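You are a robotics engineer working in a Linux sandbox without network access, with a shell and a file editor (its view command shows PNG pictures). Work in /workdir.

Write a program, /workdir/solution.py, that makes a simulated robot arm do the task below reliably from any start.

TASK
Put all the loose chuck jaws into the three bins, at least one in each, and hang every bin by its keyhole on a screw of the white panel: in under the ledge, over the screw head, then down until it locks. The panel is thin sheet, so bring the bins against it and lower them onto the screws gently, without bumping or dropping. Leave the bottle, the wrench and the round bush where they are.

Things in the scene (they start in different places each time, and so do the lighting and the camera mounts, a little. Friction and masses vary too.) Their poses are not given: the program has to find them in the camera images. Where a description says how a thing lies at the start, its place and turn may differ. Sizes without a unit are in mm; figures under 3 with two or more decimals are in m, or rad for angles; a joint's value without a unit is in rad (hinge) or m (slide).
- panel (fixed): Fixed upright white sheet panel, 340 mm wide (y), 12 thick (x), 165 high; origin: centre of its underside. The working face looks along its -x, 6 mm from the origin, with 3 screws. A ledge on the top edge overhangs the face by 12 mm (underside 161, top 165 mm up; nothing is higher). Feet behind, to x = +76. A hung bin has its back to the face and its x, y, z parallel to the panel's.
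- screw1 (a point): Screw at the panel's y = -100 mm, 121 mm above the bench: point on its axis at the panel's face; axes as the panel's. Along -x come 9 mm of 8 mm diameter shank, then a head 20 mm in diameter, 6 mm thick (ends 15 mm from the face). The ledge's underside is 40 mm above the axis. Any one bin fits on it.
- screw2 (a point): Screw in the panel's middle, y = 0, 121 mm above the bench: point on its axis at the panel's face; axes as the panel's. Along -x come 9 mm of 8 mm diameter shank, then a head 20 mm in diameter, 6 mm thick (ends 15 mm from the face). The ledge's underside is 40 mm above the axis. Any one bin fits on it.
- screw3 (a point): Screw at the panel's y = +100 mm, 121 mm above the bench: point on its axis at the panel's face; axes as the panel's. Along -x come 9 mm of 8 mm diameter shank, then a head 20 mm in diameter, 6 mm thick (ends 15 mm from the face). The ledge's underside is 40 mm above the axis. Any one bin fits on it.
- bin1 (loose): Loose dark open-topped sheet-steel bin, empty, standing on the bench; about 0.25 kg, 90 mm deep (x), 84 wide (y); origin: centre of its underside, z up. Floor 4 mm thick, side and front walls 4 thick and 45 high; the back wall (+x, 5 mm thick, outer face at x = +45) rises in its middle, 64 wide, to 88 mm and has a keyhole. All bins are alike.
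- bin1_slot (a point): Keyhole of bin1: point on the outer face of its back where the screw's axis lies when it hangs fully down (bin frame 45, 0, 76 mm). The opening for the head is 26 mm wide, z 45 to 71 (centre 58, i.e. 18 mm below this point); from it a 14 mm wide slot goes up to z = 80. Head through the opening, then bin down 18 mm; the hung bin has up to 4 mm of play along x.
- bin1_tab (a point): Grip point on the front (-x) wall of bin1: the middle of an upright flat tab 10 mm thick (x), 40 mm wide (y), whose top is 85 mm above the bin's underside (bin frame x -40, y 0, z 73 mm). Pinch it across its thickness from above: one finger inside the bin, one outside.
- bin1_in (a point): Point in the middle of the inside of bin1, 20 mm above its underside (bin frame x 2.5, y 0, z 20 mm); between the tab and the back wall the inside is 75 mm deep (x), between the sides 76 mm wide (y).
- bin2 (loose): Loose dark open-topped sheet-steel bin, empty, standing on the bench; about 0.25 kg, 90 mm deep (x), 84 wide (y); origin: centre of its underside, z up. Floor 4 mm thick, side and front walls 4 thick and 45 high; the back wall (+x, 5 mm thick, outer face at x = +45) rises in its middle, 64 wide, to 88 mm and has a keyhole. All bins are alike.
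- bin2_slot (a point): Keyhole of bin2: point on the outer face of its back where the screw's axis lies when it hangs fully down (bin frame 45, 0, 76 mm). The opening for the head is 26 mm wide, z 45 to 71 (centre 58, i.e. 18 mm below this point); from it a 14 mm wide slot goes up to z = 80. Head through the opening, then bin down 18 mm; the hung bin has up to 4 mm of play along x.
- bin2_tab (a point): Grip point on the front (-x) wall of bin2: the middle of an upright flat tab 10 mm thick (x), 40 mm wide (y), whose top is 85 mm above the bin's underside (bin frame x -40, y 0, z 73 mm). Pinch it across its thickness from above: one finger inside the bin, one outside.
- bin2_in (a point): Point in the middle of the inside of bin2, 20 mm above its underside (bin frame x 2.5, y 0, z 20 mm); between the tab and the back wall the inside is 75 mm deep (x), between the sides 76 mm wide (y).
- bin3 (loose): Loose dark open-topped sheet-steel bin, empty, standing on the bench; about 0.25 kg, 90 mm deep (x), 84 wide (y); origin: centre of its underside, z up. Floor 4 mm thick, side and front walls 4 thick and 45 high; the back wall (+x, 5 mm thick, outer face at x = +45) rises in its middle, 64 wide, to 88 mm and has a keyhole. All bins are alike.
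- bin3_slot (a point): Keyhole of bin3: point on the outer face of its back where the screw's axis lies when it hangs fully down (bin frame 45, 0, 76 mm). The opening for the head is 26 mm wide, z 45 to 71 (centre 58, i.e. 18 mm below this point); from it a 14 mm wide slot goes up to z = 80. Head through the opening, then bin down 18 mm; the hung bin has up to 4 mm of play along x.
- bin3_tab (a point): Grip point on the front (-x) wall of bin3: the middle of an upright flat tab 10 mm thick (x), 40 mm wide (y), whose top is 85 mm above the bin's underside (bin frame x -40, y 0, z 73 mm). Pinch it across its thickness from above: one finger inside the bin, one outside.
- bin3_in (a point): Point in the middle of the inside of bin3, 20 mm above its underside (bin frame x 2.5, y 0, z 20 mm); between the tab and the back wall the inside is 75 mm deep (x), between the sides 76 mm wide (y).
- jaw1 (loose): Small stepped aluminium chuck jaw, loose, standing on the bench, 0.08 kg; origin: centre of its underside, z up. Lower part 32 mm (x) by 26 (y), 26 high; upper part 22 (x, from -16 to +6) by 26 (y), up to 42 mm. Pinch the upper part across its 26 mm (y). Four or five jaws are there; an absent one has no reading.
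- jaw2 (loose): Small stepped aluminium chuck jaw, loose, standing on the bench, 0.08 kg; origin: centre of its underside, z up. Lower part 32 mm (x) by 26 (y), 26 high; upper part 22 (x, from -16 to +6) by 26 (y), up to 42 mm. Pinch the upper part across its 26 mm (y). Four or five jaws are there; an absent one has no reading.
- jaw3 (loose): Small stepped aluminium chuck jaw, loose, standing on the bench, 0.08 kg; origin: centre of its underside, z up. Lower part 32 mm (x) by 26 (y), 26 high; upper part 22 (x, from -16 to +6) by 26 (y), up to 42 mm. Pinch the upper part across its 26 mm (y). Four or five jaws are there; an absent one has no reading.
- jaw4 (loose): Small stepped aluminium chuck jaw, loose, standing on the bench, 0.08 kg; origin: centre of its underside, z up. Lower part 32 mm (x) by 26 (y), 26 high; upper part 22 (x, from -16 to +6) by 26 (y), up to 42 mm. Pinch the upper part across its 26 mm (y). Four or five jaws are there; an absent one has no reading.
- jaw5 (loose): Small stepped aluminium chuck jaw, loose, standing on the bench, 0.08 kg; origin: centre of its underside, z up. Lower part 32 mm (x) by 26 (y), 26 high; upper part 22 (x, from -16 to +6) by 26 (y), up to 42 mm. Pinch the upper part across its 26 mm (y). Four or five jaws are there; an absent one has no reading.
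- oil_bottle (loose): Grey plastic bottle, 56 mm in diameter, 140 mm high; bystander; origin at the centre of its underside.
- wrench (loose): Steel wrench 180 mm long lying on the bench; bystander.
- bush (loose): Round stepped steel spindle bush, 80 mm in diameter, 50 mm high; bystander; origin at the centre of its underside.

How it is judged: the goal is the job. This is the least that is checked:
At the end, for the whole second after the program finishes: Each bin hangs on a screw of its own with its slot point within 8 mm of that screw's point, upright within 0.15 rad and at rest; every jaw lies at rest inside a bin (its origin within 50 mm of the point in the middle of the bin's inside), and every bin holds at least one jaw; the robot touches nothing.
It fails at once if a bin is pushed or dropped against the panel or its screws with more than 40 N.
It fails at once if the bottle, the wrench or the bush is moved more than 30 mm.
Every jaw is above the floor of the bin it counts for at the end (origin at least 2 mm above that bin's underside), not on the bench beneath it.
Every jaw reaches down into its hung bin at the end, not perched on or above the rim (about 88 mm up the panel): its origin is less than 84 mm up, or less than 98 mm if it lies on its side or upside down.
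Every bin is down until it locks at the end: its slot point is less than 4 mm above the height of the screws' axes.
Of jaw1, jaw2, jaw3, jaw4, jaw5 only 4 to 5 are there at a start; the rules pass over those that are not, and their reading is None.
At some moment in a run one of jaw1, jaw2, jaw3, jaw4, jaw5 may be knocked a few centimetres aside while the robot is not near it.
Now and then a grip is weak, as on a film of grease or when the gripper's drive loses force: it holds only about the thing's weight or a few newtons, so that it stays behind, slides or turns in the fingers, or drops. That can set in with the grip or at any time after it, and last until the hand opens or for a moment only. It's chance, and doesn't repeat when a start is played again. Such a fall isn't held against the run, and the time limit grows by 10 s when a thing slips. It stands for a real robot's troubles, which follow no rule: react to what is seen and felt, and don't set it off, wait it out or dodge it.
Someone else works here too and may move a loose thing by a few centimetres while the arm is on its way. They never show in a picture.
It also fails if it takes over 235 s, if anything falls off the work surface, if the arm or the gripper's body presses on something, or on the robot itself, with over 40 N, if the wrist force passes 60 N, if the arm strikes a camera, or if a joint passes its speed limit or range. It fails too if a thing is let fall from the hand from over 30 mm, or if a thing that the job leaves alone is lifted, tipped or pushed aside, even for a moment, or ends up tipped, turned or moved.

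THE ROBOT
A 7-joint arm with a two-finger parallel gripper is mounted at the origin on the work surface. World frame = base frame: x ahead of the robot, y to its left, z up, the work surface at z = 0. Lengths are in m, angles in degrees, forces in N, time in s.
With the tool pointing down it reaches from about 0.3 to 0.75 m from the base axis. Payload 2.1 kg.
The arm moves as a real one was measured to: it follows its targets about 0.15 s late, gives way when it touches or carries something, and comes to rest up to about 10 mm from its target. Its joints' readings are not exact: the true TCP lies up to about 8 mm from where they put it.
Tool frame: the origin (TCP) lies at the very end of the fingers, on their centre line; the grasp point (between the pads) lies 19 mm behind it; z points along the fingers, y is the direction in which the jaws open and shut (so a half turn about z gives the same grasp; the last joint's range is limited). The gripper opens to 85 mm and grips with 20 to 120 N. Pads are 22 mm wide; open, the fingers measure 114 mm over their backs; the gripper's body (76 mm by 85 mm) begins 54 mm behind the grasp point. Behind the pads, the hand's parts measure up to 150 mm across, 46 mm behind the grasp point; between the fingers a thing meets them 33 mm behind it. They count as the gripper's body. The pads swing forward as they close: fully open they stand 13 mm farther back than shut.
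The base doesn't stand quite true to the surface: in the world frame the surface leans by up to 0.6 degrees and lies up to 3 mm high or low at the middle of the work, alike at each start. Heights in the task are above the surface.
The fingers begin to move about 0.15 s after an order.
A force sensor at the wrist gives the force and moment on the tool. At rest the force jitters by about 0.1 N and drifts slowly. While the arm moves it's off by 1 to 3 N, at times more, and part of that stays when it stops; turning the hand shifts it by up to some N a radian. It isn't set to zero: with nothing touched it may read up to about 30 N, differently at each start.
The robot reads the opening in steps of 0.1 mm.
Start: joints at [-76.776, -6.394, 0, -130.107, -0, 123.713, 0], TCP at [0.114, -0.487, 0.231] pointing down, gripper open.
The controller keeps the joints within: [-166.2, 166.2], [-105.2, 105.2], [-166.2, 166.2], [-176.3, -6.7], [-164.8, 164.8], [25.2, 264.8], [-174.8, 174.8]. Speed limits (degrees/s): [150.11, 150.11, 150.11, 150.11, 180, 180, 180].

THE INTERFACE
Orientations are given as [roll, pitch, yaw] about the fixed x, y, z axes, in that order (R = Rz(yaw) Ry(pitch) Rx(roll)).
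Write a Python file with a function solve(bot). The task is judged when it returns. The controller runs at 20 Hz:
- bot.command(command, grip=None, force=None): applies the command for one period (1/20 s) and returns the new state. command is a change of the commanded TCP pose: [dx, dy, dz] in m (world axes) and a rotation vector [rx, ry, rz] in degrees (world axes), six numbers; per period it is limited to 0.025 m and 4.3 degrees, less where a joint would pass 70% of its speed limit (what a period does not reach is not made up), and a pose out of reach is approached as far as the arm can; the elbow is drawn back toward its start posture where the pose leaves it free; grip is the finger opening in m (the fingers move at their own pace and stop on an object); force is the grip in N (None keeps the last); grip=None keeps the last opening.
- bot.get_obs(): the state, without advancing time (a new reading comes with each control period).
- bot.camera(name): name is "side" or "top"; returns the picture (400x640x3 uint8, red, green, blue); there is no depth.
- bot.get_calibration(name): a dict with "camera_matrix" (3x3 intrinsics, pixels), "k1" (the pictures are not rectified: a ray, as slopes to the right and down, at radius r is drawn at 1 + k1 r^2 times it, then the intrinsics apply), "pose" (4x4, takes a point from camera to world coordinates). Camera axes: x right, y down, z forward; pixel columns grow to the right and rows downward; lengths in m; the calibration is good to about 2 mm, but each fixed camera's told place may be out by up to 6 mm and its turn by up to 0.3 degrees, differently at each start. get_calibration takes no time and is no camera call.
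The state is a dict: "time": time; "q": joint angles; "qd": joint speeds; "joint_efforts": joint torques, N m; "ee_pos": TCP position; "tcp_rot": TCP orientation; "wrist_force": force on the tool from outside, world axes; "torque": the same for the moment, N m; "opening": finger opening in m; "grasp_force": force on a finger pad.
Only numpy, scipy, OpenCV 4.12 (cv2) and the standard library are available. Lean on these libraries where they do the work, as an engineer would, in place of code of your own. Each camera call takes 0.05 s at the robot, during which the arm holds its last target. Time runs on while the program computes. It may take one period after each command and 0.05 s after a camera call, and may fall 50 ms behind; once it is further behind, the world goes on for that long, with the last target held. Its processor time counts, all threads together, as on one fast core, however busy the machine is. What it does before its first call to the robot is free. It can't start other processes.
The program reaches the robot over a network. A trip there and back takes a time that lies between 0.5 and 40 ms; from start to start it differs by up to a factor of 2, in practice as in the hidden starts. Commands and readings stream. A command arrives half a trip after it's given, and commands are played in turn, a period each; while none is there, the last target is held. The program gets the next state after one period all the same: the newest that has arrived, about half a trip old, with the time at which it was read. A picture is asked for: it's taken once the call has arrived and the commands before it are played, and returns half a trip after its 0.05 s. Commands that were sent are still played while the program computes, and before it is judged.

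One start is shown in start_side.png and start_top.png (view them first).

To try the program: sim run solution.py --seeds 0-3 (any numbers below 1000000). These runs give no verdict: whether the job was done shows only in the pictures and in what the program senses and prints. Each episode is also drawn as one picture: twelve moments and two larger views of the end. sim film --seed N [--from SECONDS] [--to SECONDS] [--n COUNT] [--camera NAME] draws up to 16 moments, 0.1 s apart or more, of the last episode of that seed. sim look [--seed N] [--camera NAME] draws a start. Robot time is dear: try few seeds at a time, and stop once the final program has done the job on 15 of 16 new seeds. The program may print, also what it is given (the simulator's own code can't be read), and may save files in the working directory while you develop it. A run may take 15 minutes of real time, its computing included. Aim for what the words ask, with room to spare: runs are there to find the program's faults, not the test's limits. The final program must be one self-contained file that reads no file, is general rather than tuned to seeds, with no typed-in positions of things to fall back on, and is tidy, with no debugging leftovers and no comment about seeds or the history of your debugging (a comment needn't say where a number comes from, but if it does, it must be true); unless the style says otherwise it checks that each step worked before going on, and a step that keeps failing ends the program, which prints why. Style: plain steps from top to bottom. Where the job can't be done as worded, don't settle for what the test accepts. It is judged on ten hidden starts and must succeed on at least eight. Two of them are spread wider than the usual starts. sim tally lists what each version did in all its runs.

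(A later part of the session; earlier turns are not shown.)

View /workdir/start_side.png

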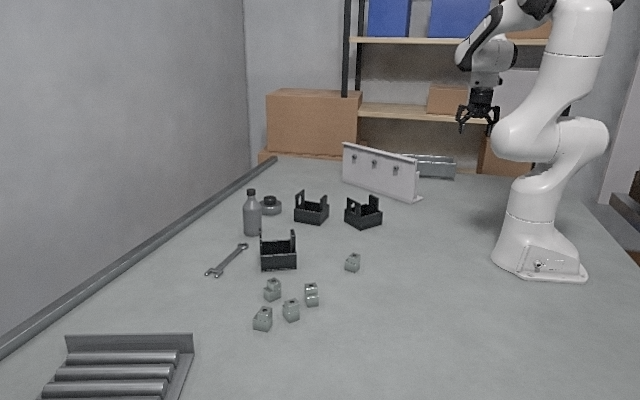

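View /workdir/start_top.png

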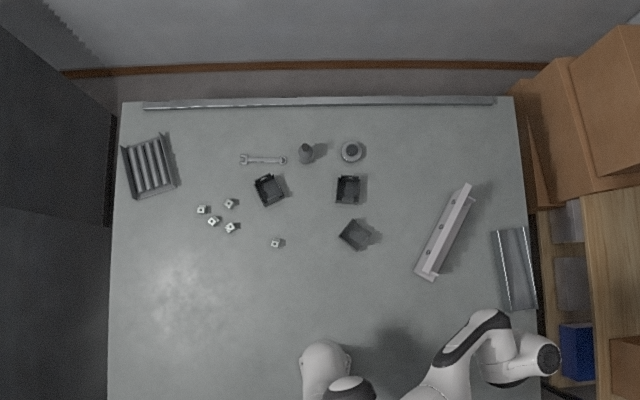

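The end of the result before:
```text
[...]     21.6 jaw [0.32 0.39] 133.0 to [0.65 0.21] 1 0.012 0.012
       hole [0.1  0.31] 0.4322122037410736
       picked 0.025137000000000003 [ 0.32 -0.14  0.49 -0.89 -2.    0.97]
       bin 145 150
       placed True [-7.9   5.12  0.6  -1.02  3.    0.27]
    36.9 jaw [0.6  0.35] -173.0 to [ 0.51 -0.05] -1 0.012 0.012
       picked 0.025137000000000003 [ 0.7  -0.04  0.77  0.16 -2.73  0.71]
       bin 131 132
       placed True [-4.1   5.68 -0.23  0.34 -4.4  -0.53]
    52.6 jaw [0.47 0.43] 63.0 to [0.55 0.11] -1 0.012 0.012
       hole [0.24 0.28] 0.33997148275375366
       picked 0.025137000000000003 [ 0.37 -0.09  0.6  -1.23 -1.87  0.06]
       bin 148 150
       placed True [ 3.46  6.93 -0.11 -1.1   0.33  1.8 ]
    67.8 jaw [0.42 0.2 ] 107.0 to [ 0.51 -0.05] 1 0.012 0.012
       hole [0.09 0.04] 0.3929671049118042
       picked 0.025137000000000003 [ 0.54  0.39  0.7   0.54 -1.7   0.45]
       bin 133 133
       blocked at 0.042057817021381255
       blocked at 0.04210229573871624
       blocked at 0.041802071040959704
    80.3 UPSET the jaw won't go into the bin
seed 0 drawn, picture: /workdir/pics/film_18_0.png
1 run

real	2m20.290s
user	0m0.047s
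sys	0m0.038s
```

```bash
cd /workdir; cat > vl.py <<'E'
import pickle,glob,sys
exec(''.join(open(f).read() for f in sorted(glob.glob('src/*.py'))))
np.set_printoptions(precision=2,suppress=True,linewidth=170)
def load(seed):
    L=pickle.load(open(f'logs/run_{seed}.pk','rb'));rig=Rig(Camera(L['cal']['top']),Camera(L['cal']['side']));return L,rig
def view(rig,p):
    rig.set(p[3]);return View(getattr(rig,p[1]),[np.dstack([p[2].astype(np.float32)]*3)])
def things(p):return [Thing(globals()[n],T) for n,T in p[4]]
def draw(v,things,box,f,label=''):
    x0,x1,y0,y1=box
    im=cv2.cvtColor(cv2.resize((v.grey[y0:y1,x0:x1]*140).clip(0,255).astype(np.uint8),None,fx=f,fy=f,interpolation=cv2.INTER_CUBIC),cv2.COLOR_GRAY2BGR)
    for t in things:
        for p in v.edges(t,things)[1]: cv2.circle(im,tuple(np.round((p-[x0,y0]+.5)*f-.5).astype(int).tolist()),1,(0,0,255),-1)
    cv2.putText(im,label,(5,20),0,.7,(0,255,255),2)
    return im
def grid(ims,n,name='a.png'):
    while len(ims)%n:ims.append(ims[0]*0)
    cv2.imwrite(name,np.vstack([np.hstack(ims[i:i+n]) for i in range(0,len(ims),n)]))
if __name__=='__main__':
    L,rig=load(sys.argv[1]);name=sys.argv[2];t0,t1=map(float,sys.argv[3:5]);box=list(map(int,sys.argv[5:9]));f=float(sys.argv[9]);ov=len(sys.argv)>10
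    ims=[draw(view(rig,p),things(p) if ov else [],box,f,'%.1f'%p[0]['time']) for p in L['pics'] if p[1]==name and t0<p[0]['time']<t1]
    grid(ims,max(1,int(1900//ims[0].shape[1])))
E
python3 vl.py 0 top 10 90 190 370 150 300 5; cp a.png b.png; python3 vl.py 0 side 10 90 210 410 170 330 3
```

View /workdir/b.png

View /workdir/a.png

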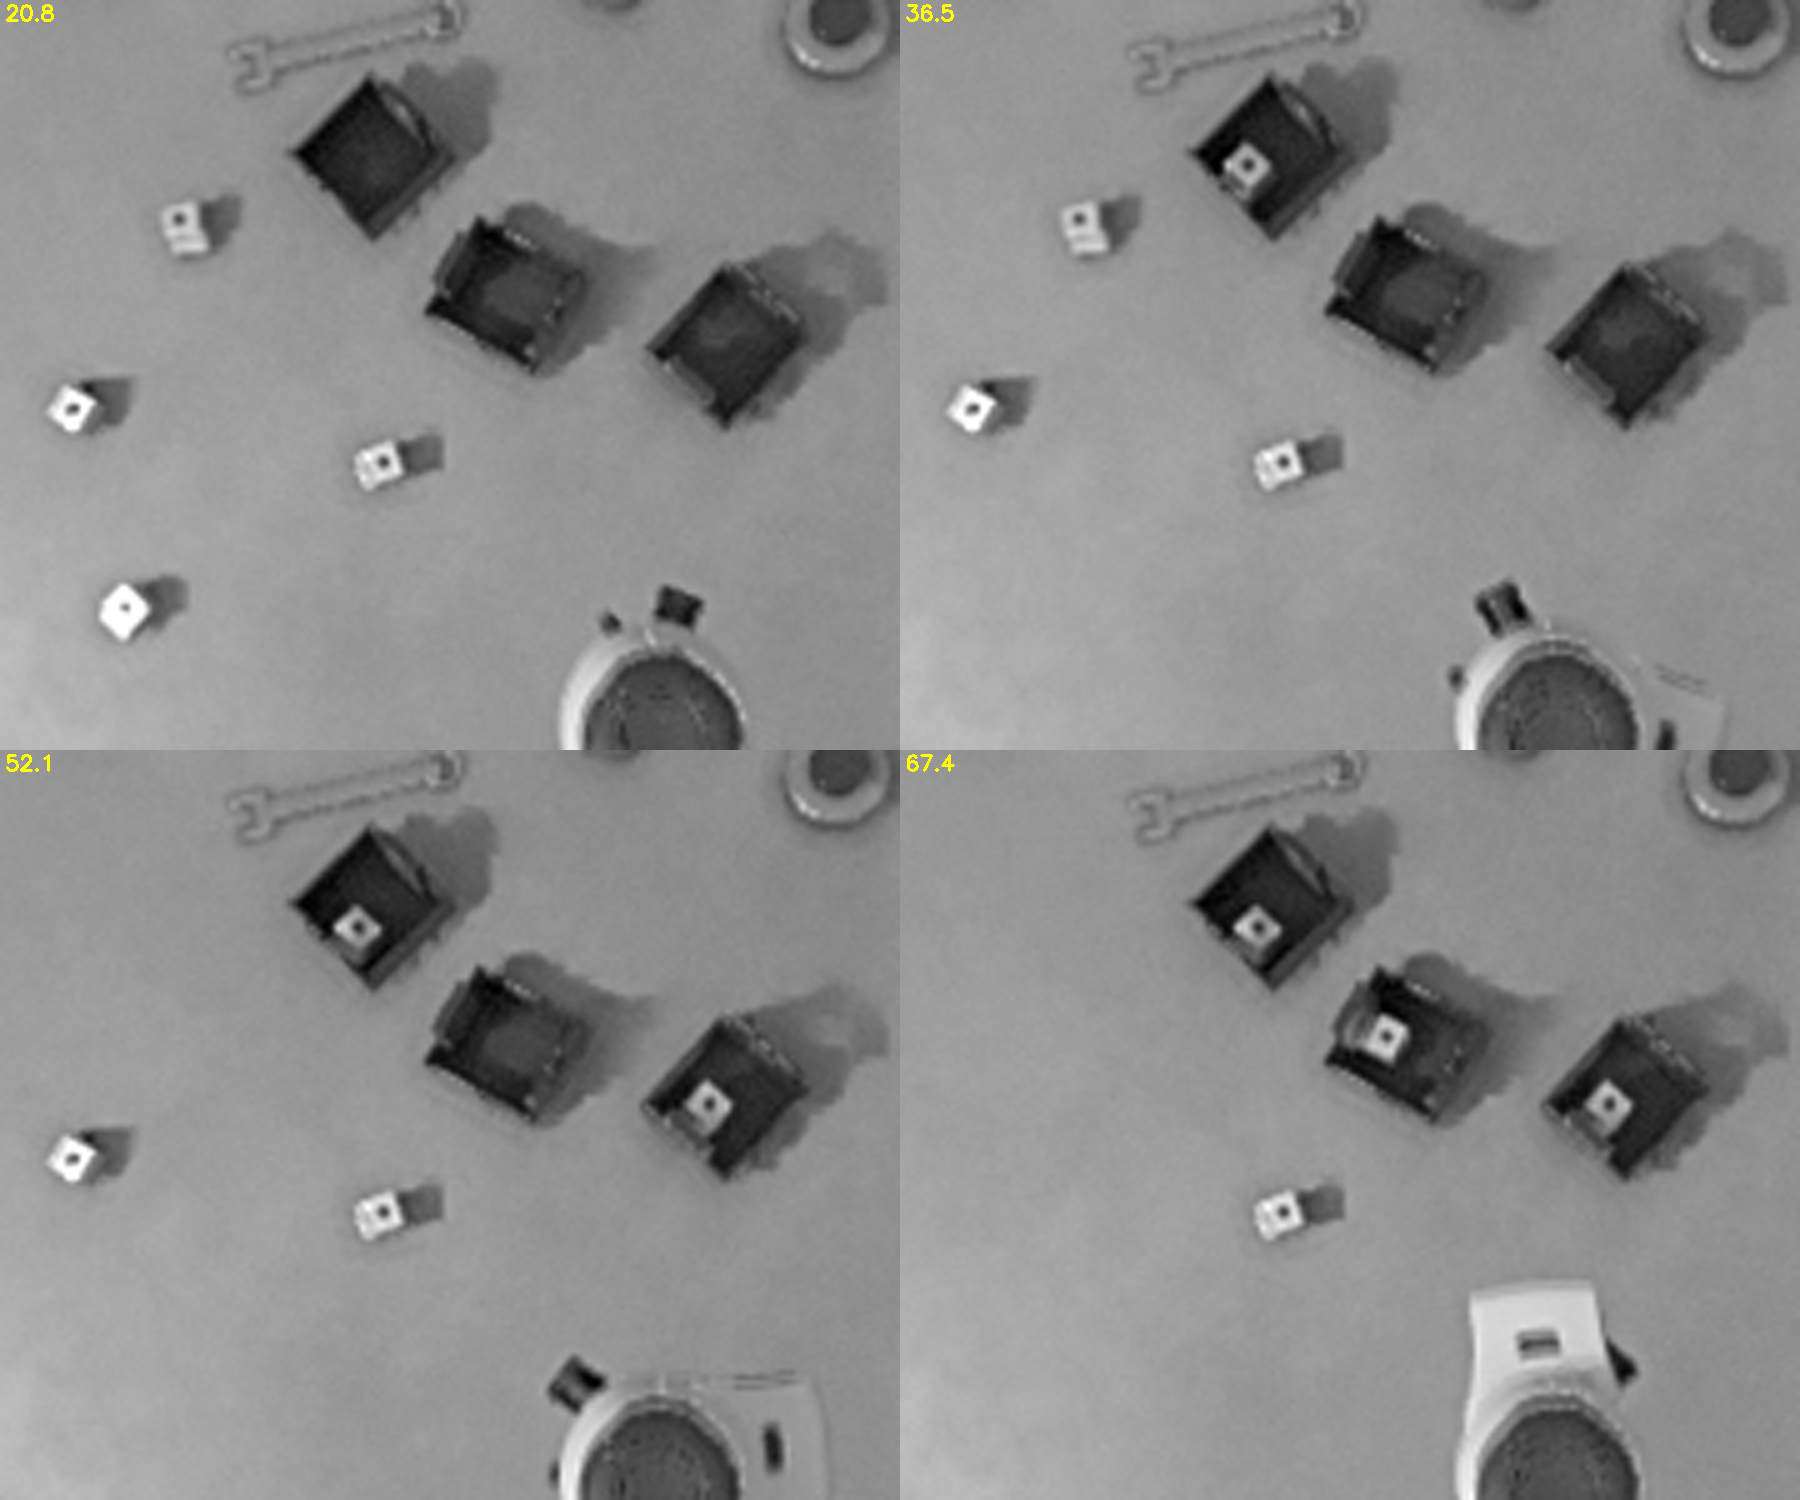

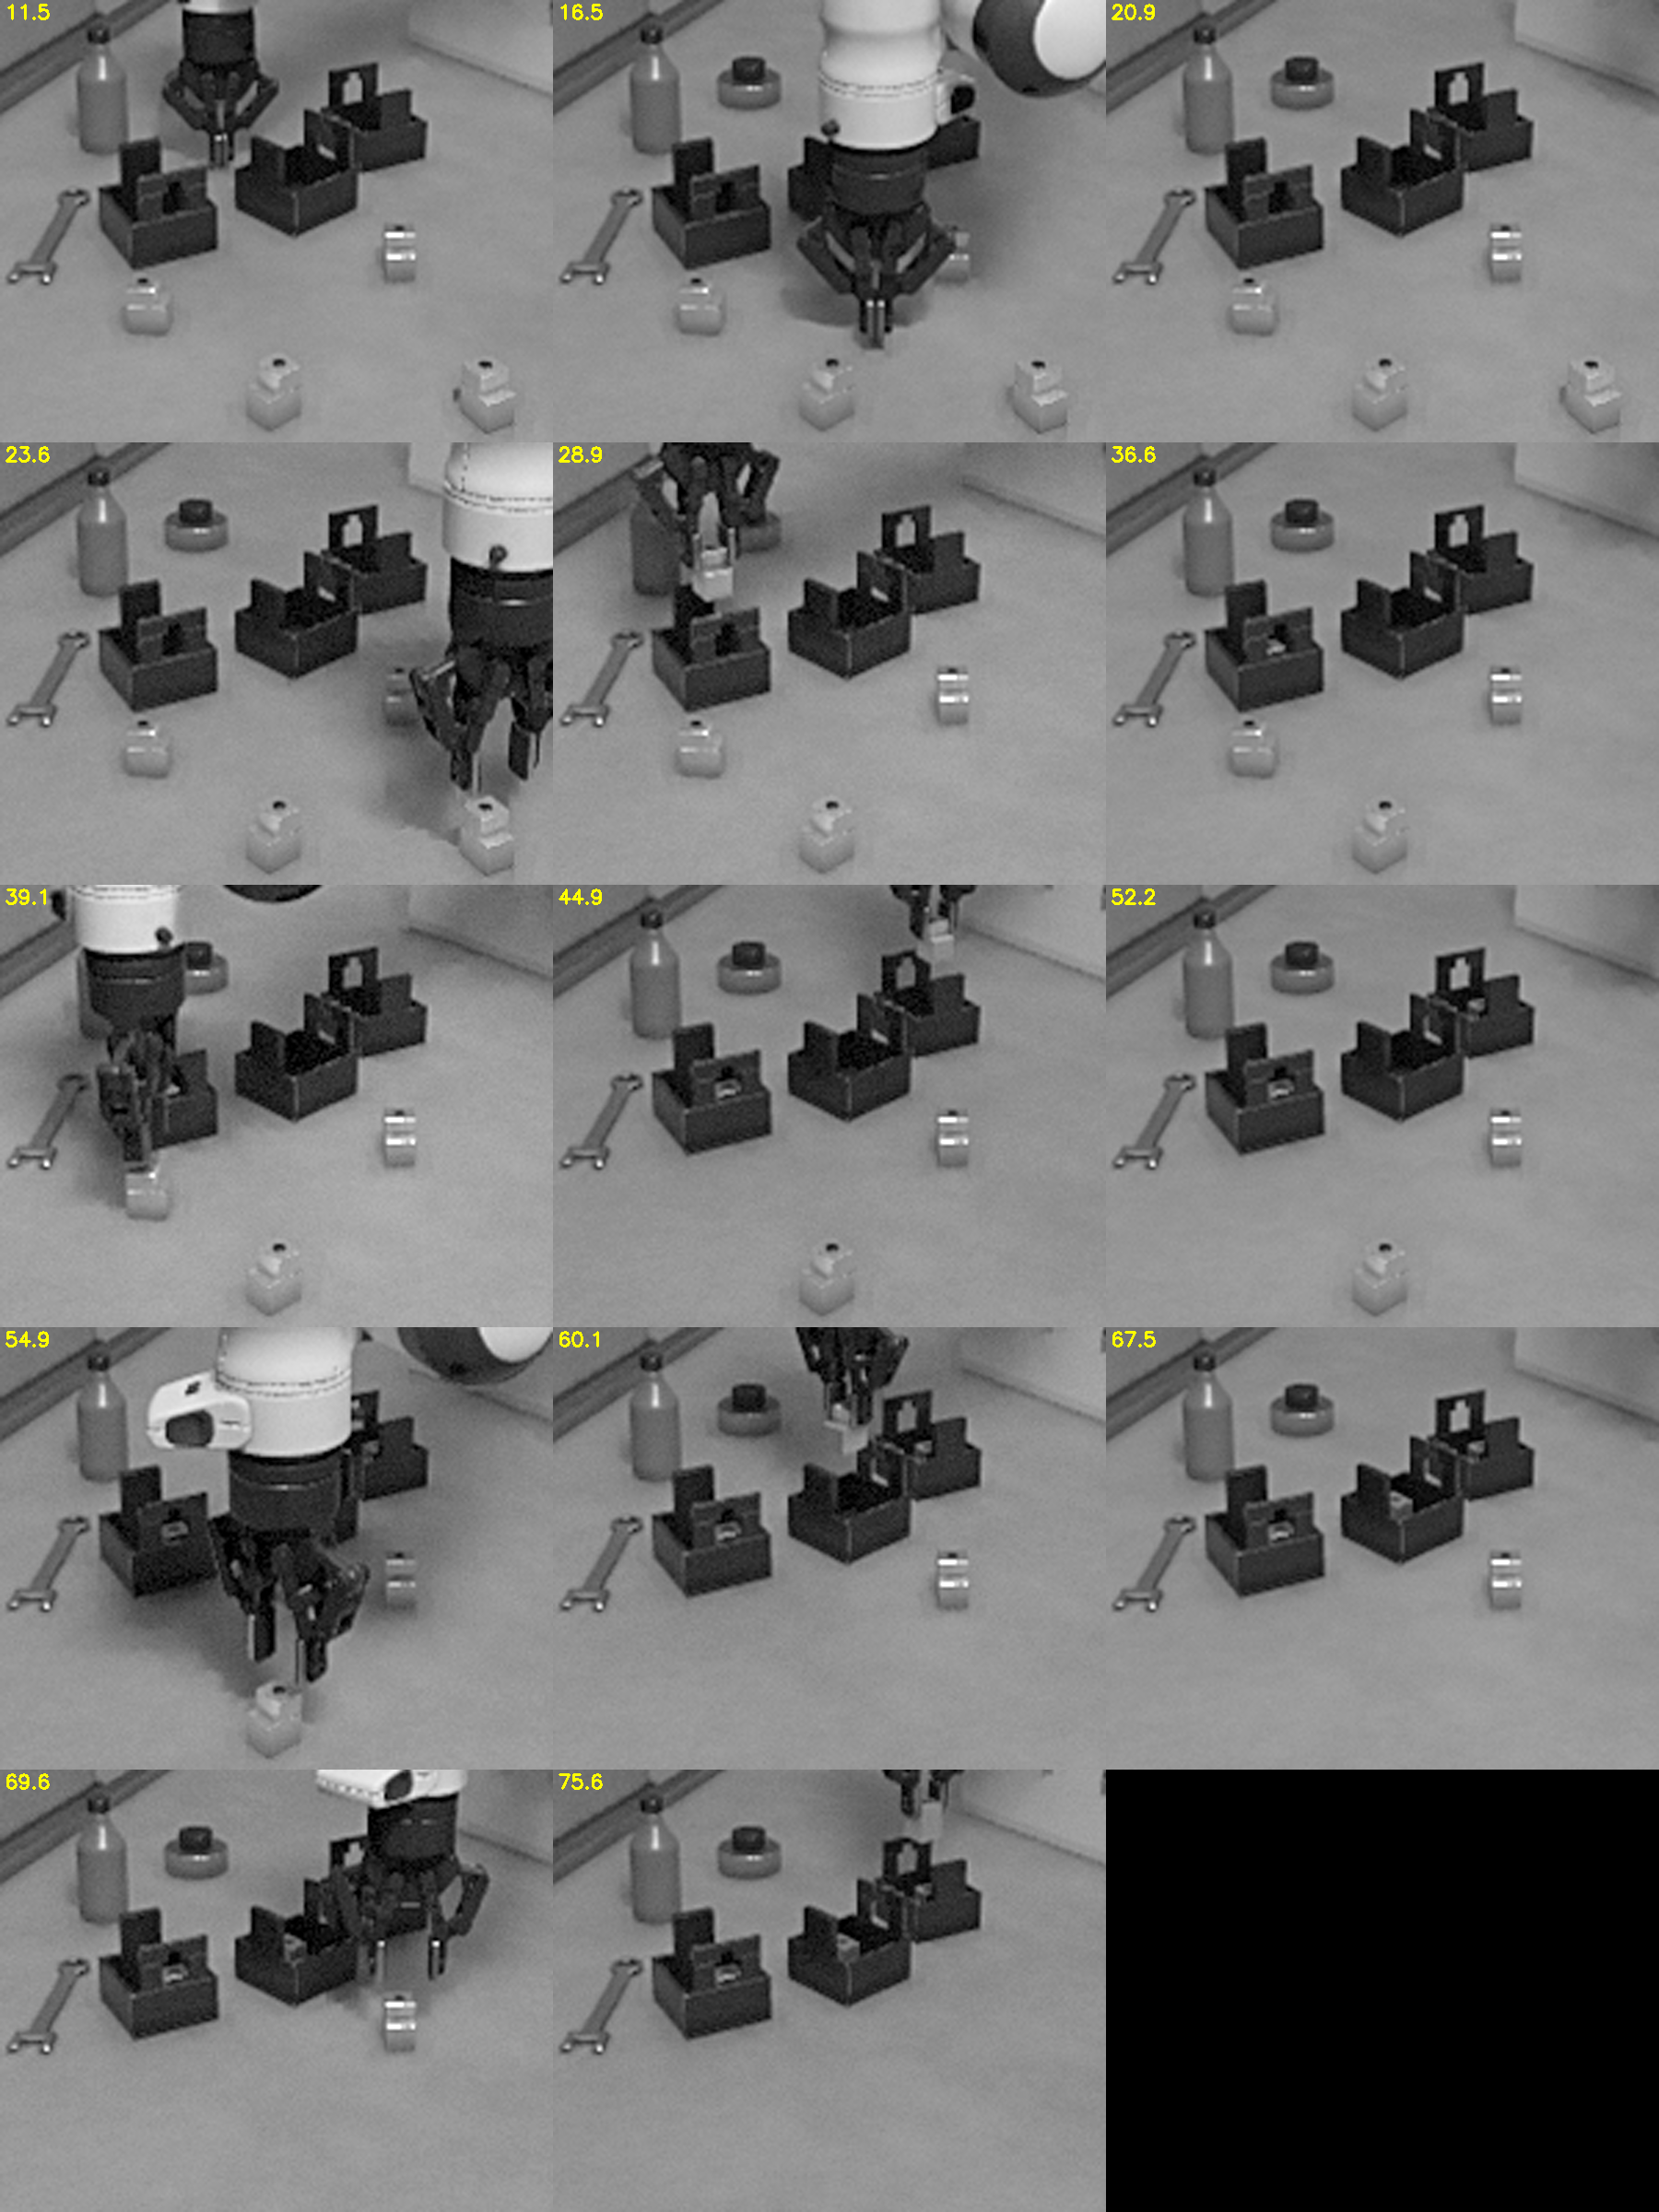

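```bash
cd /workdir; cat > inb.py <<'E'
from vl import *
for seed in sys.argv[1:]:
  L,rig=load(seed);P=L['pics']
  for i,p in enumerate(P):
    if p[1]=='top' and p[4]:
        top=view(rig,p);side=view(rig,P[i+1]);th=things(p);bins=[t for t in th if t.shape is BIN and t.T[2,3]<.02];out=[]
        H=[top.camera.at_height(top.dark_spot(top.camera.project(h),1)[0],.0465)[0] for h,_,_ in spot_holes(top,.0465)]
        for b in bins:
            T=b.T;fit(b,[top,side],bins)
            out.append('|d%s'%(difference(np.linalg.inv(T)@b.T,np.eye(4))[[0,1,5]]*[1e3,1e3,57]))
            for h in H:
                l=apply(np.linalg.inv(b.T),h)*1e3
                if max(abs(l[:2]))<40:out.append(l[:2])
        print(round(p[0]['time'],1),*out)
E
python3 inb.py 0; cat > tr.py <<'E'
from vl import *
L,rig=load(sys.argv[1]);t0,t1=map(float,sys.argv[2:4]);k=int(sys.argv[4]) if len(sys.argv)>4 else 1
for o,g,s,tr,er,gr in L['log'][::k]:
    if t0<o['time']<t1:
        rig.set(er);T=rig.tcp(o['q']*DEG)
        print('%.2f'%o['time'],np.round(g[:3,3]*1e3,1),np.round(difference(T,g)*[1e3,1e3,1e3,57,57,57],1),'F',np.round(o['wrist_force'],1),o['torque'],'%.1f %.0f'%(o['opening']*1e3,o['grasp_force']))
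E
python3 tr.py 0 75 81 2
```

```text
20.8 |d[ 0.05 -0.01  0.1 ] |d[-0.05 -0.05  0.16] |d[-0.04 -0.05 -0.01]
36.5 |d[ 0.26 -0.01  0.03] [18.98 -3.03] |d[-0.01  0.01  0.03] |d[-0.   -0.03  0.11]
52.1 |d[0.8  0.2  0.22] [19.39  9.02] |d[-2.58 -0.2   1.04] [-12.37   3.62] |d[ 0.06  0.03 -0.05]
67.4 |d[-0.02 -0.03  0.01] [19.42  9.08] |d[-0.16  0.1   0.17] [-12.48   3.59] |d[-0.08 -0.04  0.07] [-13.61  -3.74]
75.09 [514.5 -52.7 125. ] [-6.   9.   1.2 -0.5 -0.3 10.6] F [  1.2   7.2 -12.7] [0.14 0.04 0.04] 25.1 40
75.19 [516.1 -56.4 125. ] [-3.8  4.4  0.7 -0.5 -0.2  7.4] F [  2.3   6.5 -13.5] [0.15 0.03 0.04] 25.1 40
75.29 [516.4 -57.1 124.2] [-1.5  0.4  0.9 -0.5 -0.1  4.1] F [  2.6   7.2 -13.4] [0.17 0.02 0.05] 25.1 40
75.39 [516.4 -57.1 122. ] [-0.1 -1.5  2.6 -0.4 -0.   1.9] F [  3.    7.2 -12.8] [0.19 0.02 0.04] 25.1 40
75.49 [516.4 -57.1 122. ] [ 0.  -1.5  1.2 -0.4  0.1  0.8] F [  2.6   7.1 -12.9] [0.19 0.   0.06] 25.1 40
75.66 [516.4 -57.1 120.6] [-0.8 -0.   0.4 -0.2  0.3  0. ] F [  2.3   7.3 -12.9] [0.23 0.04 0.04] 25.1 40
75.76 [516.4 -57.1 113.4] [-0.8  0.3  7.4 -0.1  0.3 -0.1] F [  2.5   7.3 -12.5] [0.21 0.   0.05] 25.1 40
75.86 [516.4 -57.1 102. ] [-1.5  0.4 16.7 -0.   0.3 -0.2] F [  2.6   7.7 -11.7] [0.2  0.01 0.04] 25.1 40
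75.96 [516.4 -57.1  90.6] [-2.8  0.3 20.4 -0.1  0.3 -0.3] F [  2.6   7.5 -11.8] [0.19 0.01 0.05] 25.1 40
76.06 [516.4 -57.1  83.4] [-4.   0.2 15.3 -0.2  0.4 -0.4] F [  2.2   6.9 -12.6] [0.19 0.04 0.05] 25.1 40
76.16 [516.4 -57.1  82. ] [-4.   0.   4.3 -0.3  0.5 -0.3] F [  2.9   7.  -14. ] [0.22 0.02 0.05] 25.1 40
76.26 [516.4 -57.1  82. ] [-2.3 -0.3 -3.2 -0.3  0.4 -0.2] F [  2.7   7.2 -14.1] [0.23 0.03 0.04] 25.1 40
76.36 [516.4 -57.1  82. ] [ 0.6 -0.5 -4.4 -0.3  0.2 -0.1] F [  2.5   7.5 -13.7] [0.21 0.03 0.04] 25.1 40
76.46 [516.4 -57.1  82. ] [ 2.2 -0.5 -2.5 -0.1 -0.  -0. ] F [  2.4   7.2 -13.1] [0.22 0.01 0.03] 25.1 40
76.56 [516.4 -57.1  82. ] [ 2.1 -0.5 -1.  -0.  -0.2 -0. ] F [  2.4   7.3 -13.1] [0.19 0.03 0.05] 25.1 40
76.66 [516.4 -57.1  82. ] [ 1.1 -0.2 -0.4  0.  -0.2 -0. ] F [  2.3   7.5 -12.8] [0.19 0.03 0.04] 25.1 40
76.76 [516.4 -57.1  82. ] [ 0.1  0.3 -0.2  0.1 -0.1  0. ] F [  2.4   7.1 -13.1] [0.21 0.05 0.04] 25.1 40
76.86 [516.4 -57.1  80.5] [-0.2  0.7  1.3  0.1 -0.1  0. ] F [  2.4   7.1 -13. ] [0.2  0.03 0.03] 25.1 40
76.96 [516.4 -57.1  77.6] [-0.3  0.8  4.2  0.2 -0.1  0. ] F [  2.5   7.3 -12.9] [0.2  0.02 0.05] 25.1 40
77.06 [516.4 -57.1  74.6] [-0.8  0.8  6.   0.2  0.  -0. ] F [  2.5   7.3 -12.9] [0.2  0.03 0.04] 25.1 40
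77.16 [516.4 -57.1  71.7] [-1.4  0.7  6.2  0.2  0.2 -0. ] F [  2.2   7.3 -12.8] [0.19 0.02 0.05] 25.1 40
77.26 [516.4 -57.1  68.8] [-1.3  0.5  5.4  0.2  0.2 -0. ] F [  1.9   7.6 -12.4] [0.19 0.02 0.05] 25.1 40
77.36 [516.4 -57.1  65.8] [-0.6  0.4  4.3  0.1  0.1 -0. ] F [  2.6   7.4 -12.4] [0.2  0.02 0.04] 25.1 40
77.46 [515.9 -56.7  71.2] [ 2.  -1.  -1.9  0.1 -0.3 -0.1] F [  2.2   7.3 -10.8] [0.21 0.1  0.04] 25.1 40
77.56 [514.  -54.9  79.8] [  4.5  -3.1 -10.3   0.1  -0.4  -0.1] F [  2.1   6.8 -13. ] [0.16 0.05 0.06] 25.1 40
77.66 [513.5 -54.4  82. ] [  4.9  -1.9 -10.    0.1  -0.3   0.1] F [  2.1   7.3 -14. ] [0.19 0.04 0.05] 25.1 40
77.76 [513.5 -54.4  82. ] [ 4.3  0.4 -4.3  0.1 -0.3  0.2] F [  2.6   7.  -12.7] [0.22 0.01 0.06] 25.1 40
77.86 [513.5 -54.4  82. ] [ 2.4  1.1  0.2  0.1 -0.2  0.2] F [  2.2   7.3 -12.6] [0.22 0.02 0.04] 25.1 40
77.96 [513.5 -54.4  82. ] [ 0.   0.7  1.6  0.  -0.   0.1] F [  2.5   7.4 -12.8] [0.21 0.04 0.04] 25.1 40
78.06 [513.5 -54.4  82. ] [-1.7  0.3  0.9  0.   0.1  0.1] F [  2.1   7.1 -13.2] [0.2  0.05 0.04] 25.1 40
78.16 [513.5 -54.4  82. ] [-2.   0.1  0.3  0.1  0.2  0. ] F [  2.4   7.2 -12.9] [0.21 0.03 0.05] 25.1 40
78.26 [513.5 -54.4  82. ] [-1.3  0.2  0.1  0.1  0.1  0. ] F [  2.4   7.4 -13. ] [0.2  0.03 0.06] 25.1 40
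78.36 [513.5 -54.4  82. ] [-0.5  0.2 -0.1  0.1  0.1  0. ] F [  2.4   7.5 -12.8] [0.2  0.02 0.04] 25.1 40
78.46 [513.5 -54.4  80.5] [-0.   0.2  1.1  0.1  0.1  0.1] F [  2.1   7.3 -13.2] [0.2  0.07 0.05] 25.1 40
78.56 [513.5 -54.4  77.6] [-0.1  0.   3.8  0.   0.1  0.1] F [  2.7   7.  -12.5] [0.2  0.01 0.04] 25.1 40
78.66 [513.5 -54.4  74.6] [-0.8  0.   5.3  0.   0.1  0. ] F [  2.4   7.2 -12.6] [0.2  0.03 0.05] 25.1 40
78.76 [513.5 -54.4  71.7] [-1.3  0.1  4.9  0.   0.   0. ] F [  2.1   7.6 -12.6] [0.21 0.06 0.04] 25.1 40
78.86 [513.5 -54.4  68.8] [-0.7  0.   4.   0.  -0.   0.1] F [  2.4   7.2 -12.8] [0.21 0.03 0.04] 25.1 40
78.96 [513.5 -54.4  65.8] [ 0.2 -0.1  3.3 -0.  -0.1  0.1] F [-1.   5.   5.8] [-0.61  0.85  0.07] 25.1 43
79.06 [516.4 -57.1  75.6] [-0.4  1.7 -6.3 -0.1 -0.3  0. ] F [ 0.9  6.4 -6.2] [-0.04  0.57  0.08] 25.1 41
79.16 [519.4 -59.8  82. ] [ -1.8   3.7 -11.4  -0.1  -0.4  -0.1] F [  1.8   7.9 -13.9] [0.23 0.09 0.05] 25.1 40
79.26 [519.4 -59.8  82. ] [ 1.5  1.9 -6.7 -0.  -0.4 -0.2] F [  2.9   7.4 -13. ] [0.21 0.02 0.05] 25.1 40
79.36 [519.4 -59.8  82. ] [ 3.5 -0.2 -1.3  0.  -0.3 -0.4] F [  3.2   7.  -12.5] [ 0.18 -0.01  0.05] 25.1 40
79.46 [519.4 -59.8  82. ] [ 2.5 -1.   0.7 -0.  -0.1 -0.4] F [  2.6   7.2 -12.7] [0.19 0.01 0.05] 25.1 40
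79.56 [519.4 -59.8  82. ] [ 0.6 -0.5  0.3  0.   0.1 -0.3] F [  2.8   7.1 -13. ] [0.21 0.01 0.05] 25.1 40
79.66 [519.4 -59.8  82. ] [-0.8  0.3 -0.5  0.1  0.2 -0.3] F [  2.4   7.3 -13.2] [0.21 0.03 0.04] 25.1 40
79.76 [519.4 -59.8  79.1] [-1.4  0.5  2.2  0.1  0.3 -0.3] F [  2.4   7.3 -12.7] [0.2  0.02 0.04] 25.1 40
79.86 [519.4 -59.8  76.1] [-1.5  0.2  4.7  0.1  0.2 -0.3] F [  2.5   7.3 -12.6] [0.2  0.02 0.05] 25.1 40
79.96 [519.4 -59.8  73.2] [-1.4 -0.   6.1  0.1  0.2 -0.3] F [  2.6   7.6 -12.9] [0.2  0.03 0.05] 25.1 40
80.06 [519.4 -59.8  70.2] [-0.9 -0.1  5.9  0.   0.1 -0.3] F [  2.6   7.  -12.8] [0.2  0.02 0.04] 25.1 40
80.16 [519.4 -59.8  67.3] [-0.2 -0.1  4.9  0.   0.  -0.2] F [  2.1   7.1 -13.3] [0.2  0.04 0.04] 25.1 40
80.26 [519.4 -59.8  64.4] [ 1.2 -0.4  4.4 -0.  -0.2 -0.2] F [ 1.1  5.1 -1.3] [-0.4   0.65  0.09] 25.1 41
```

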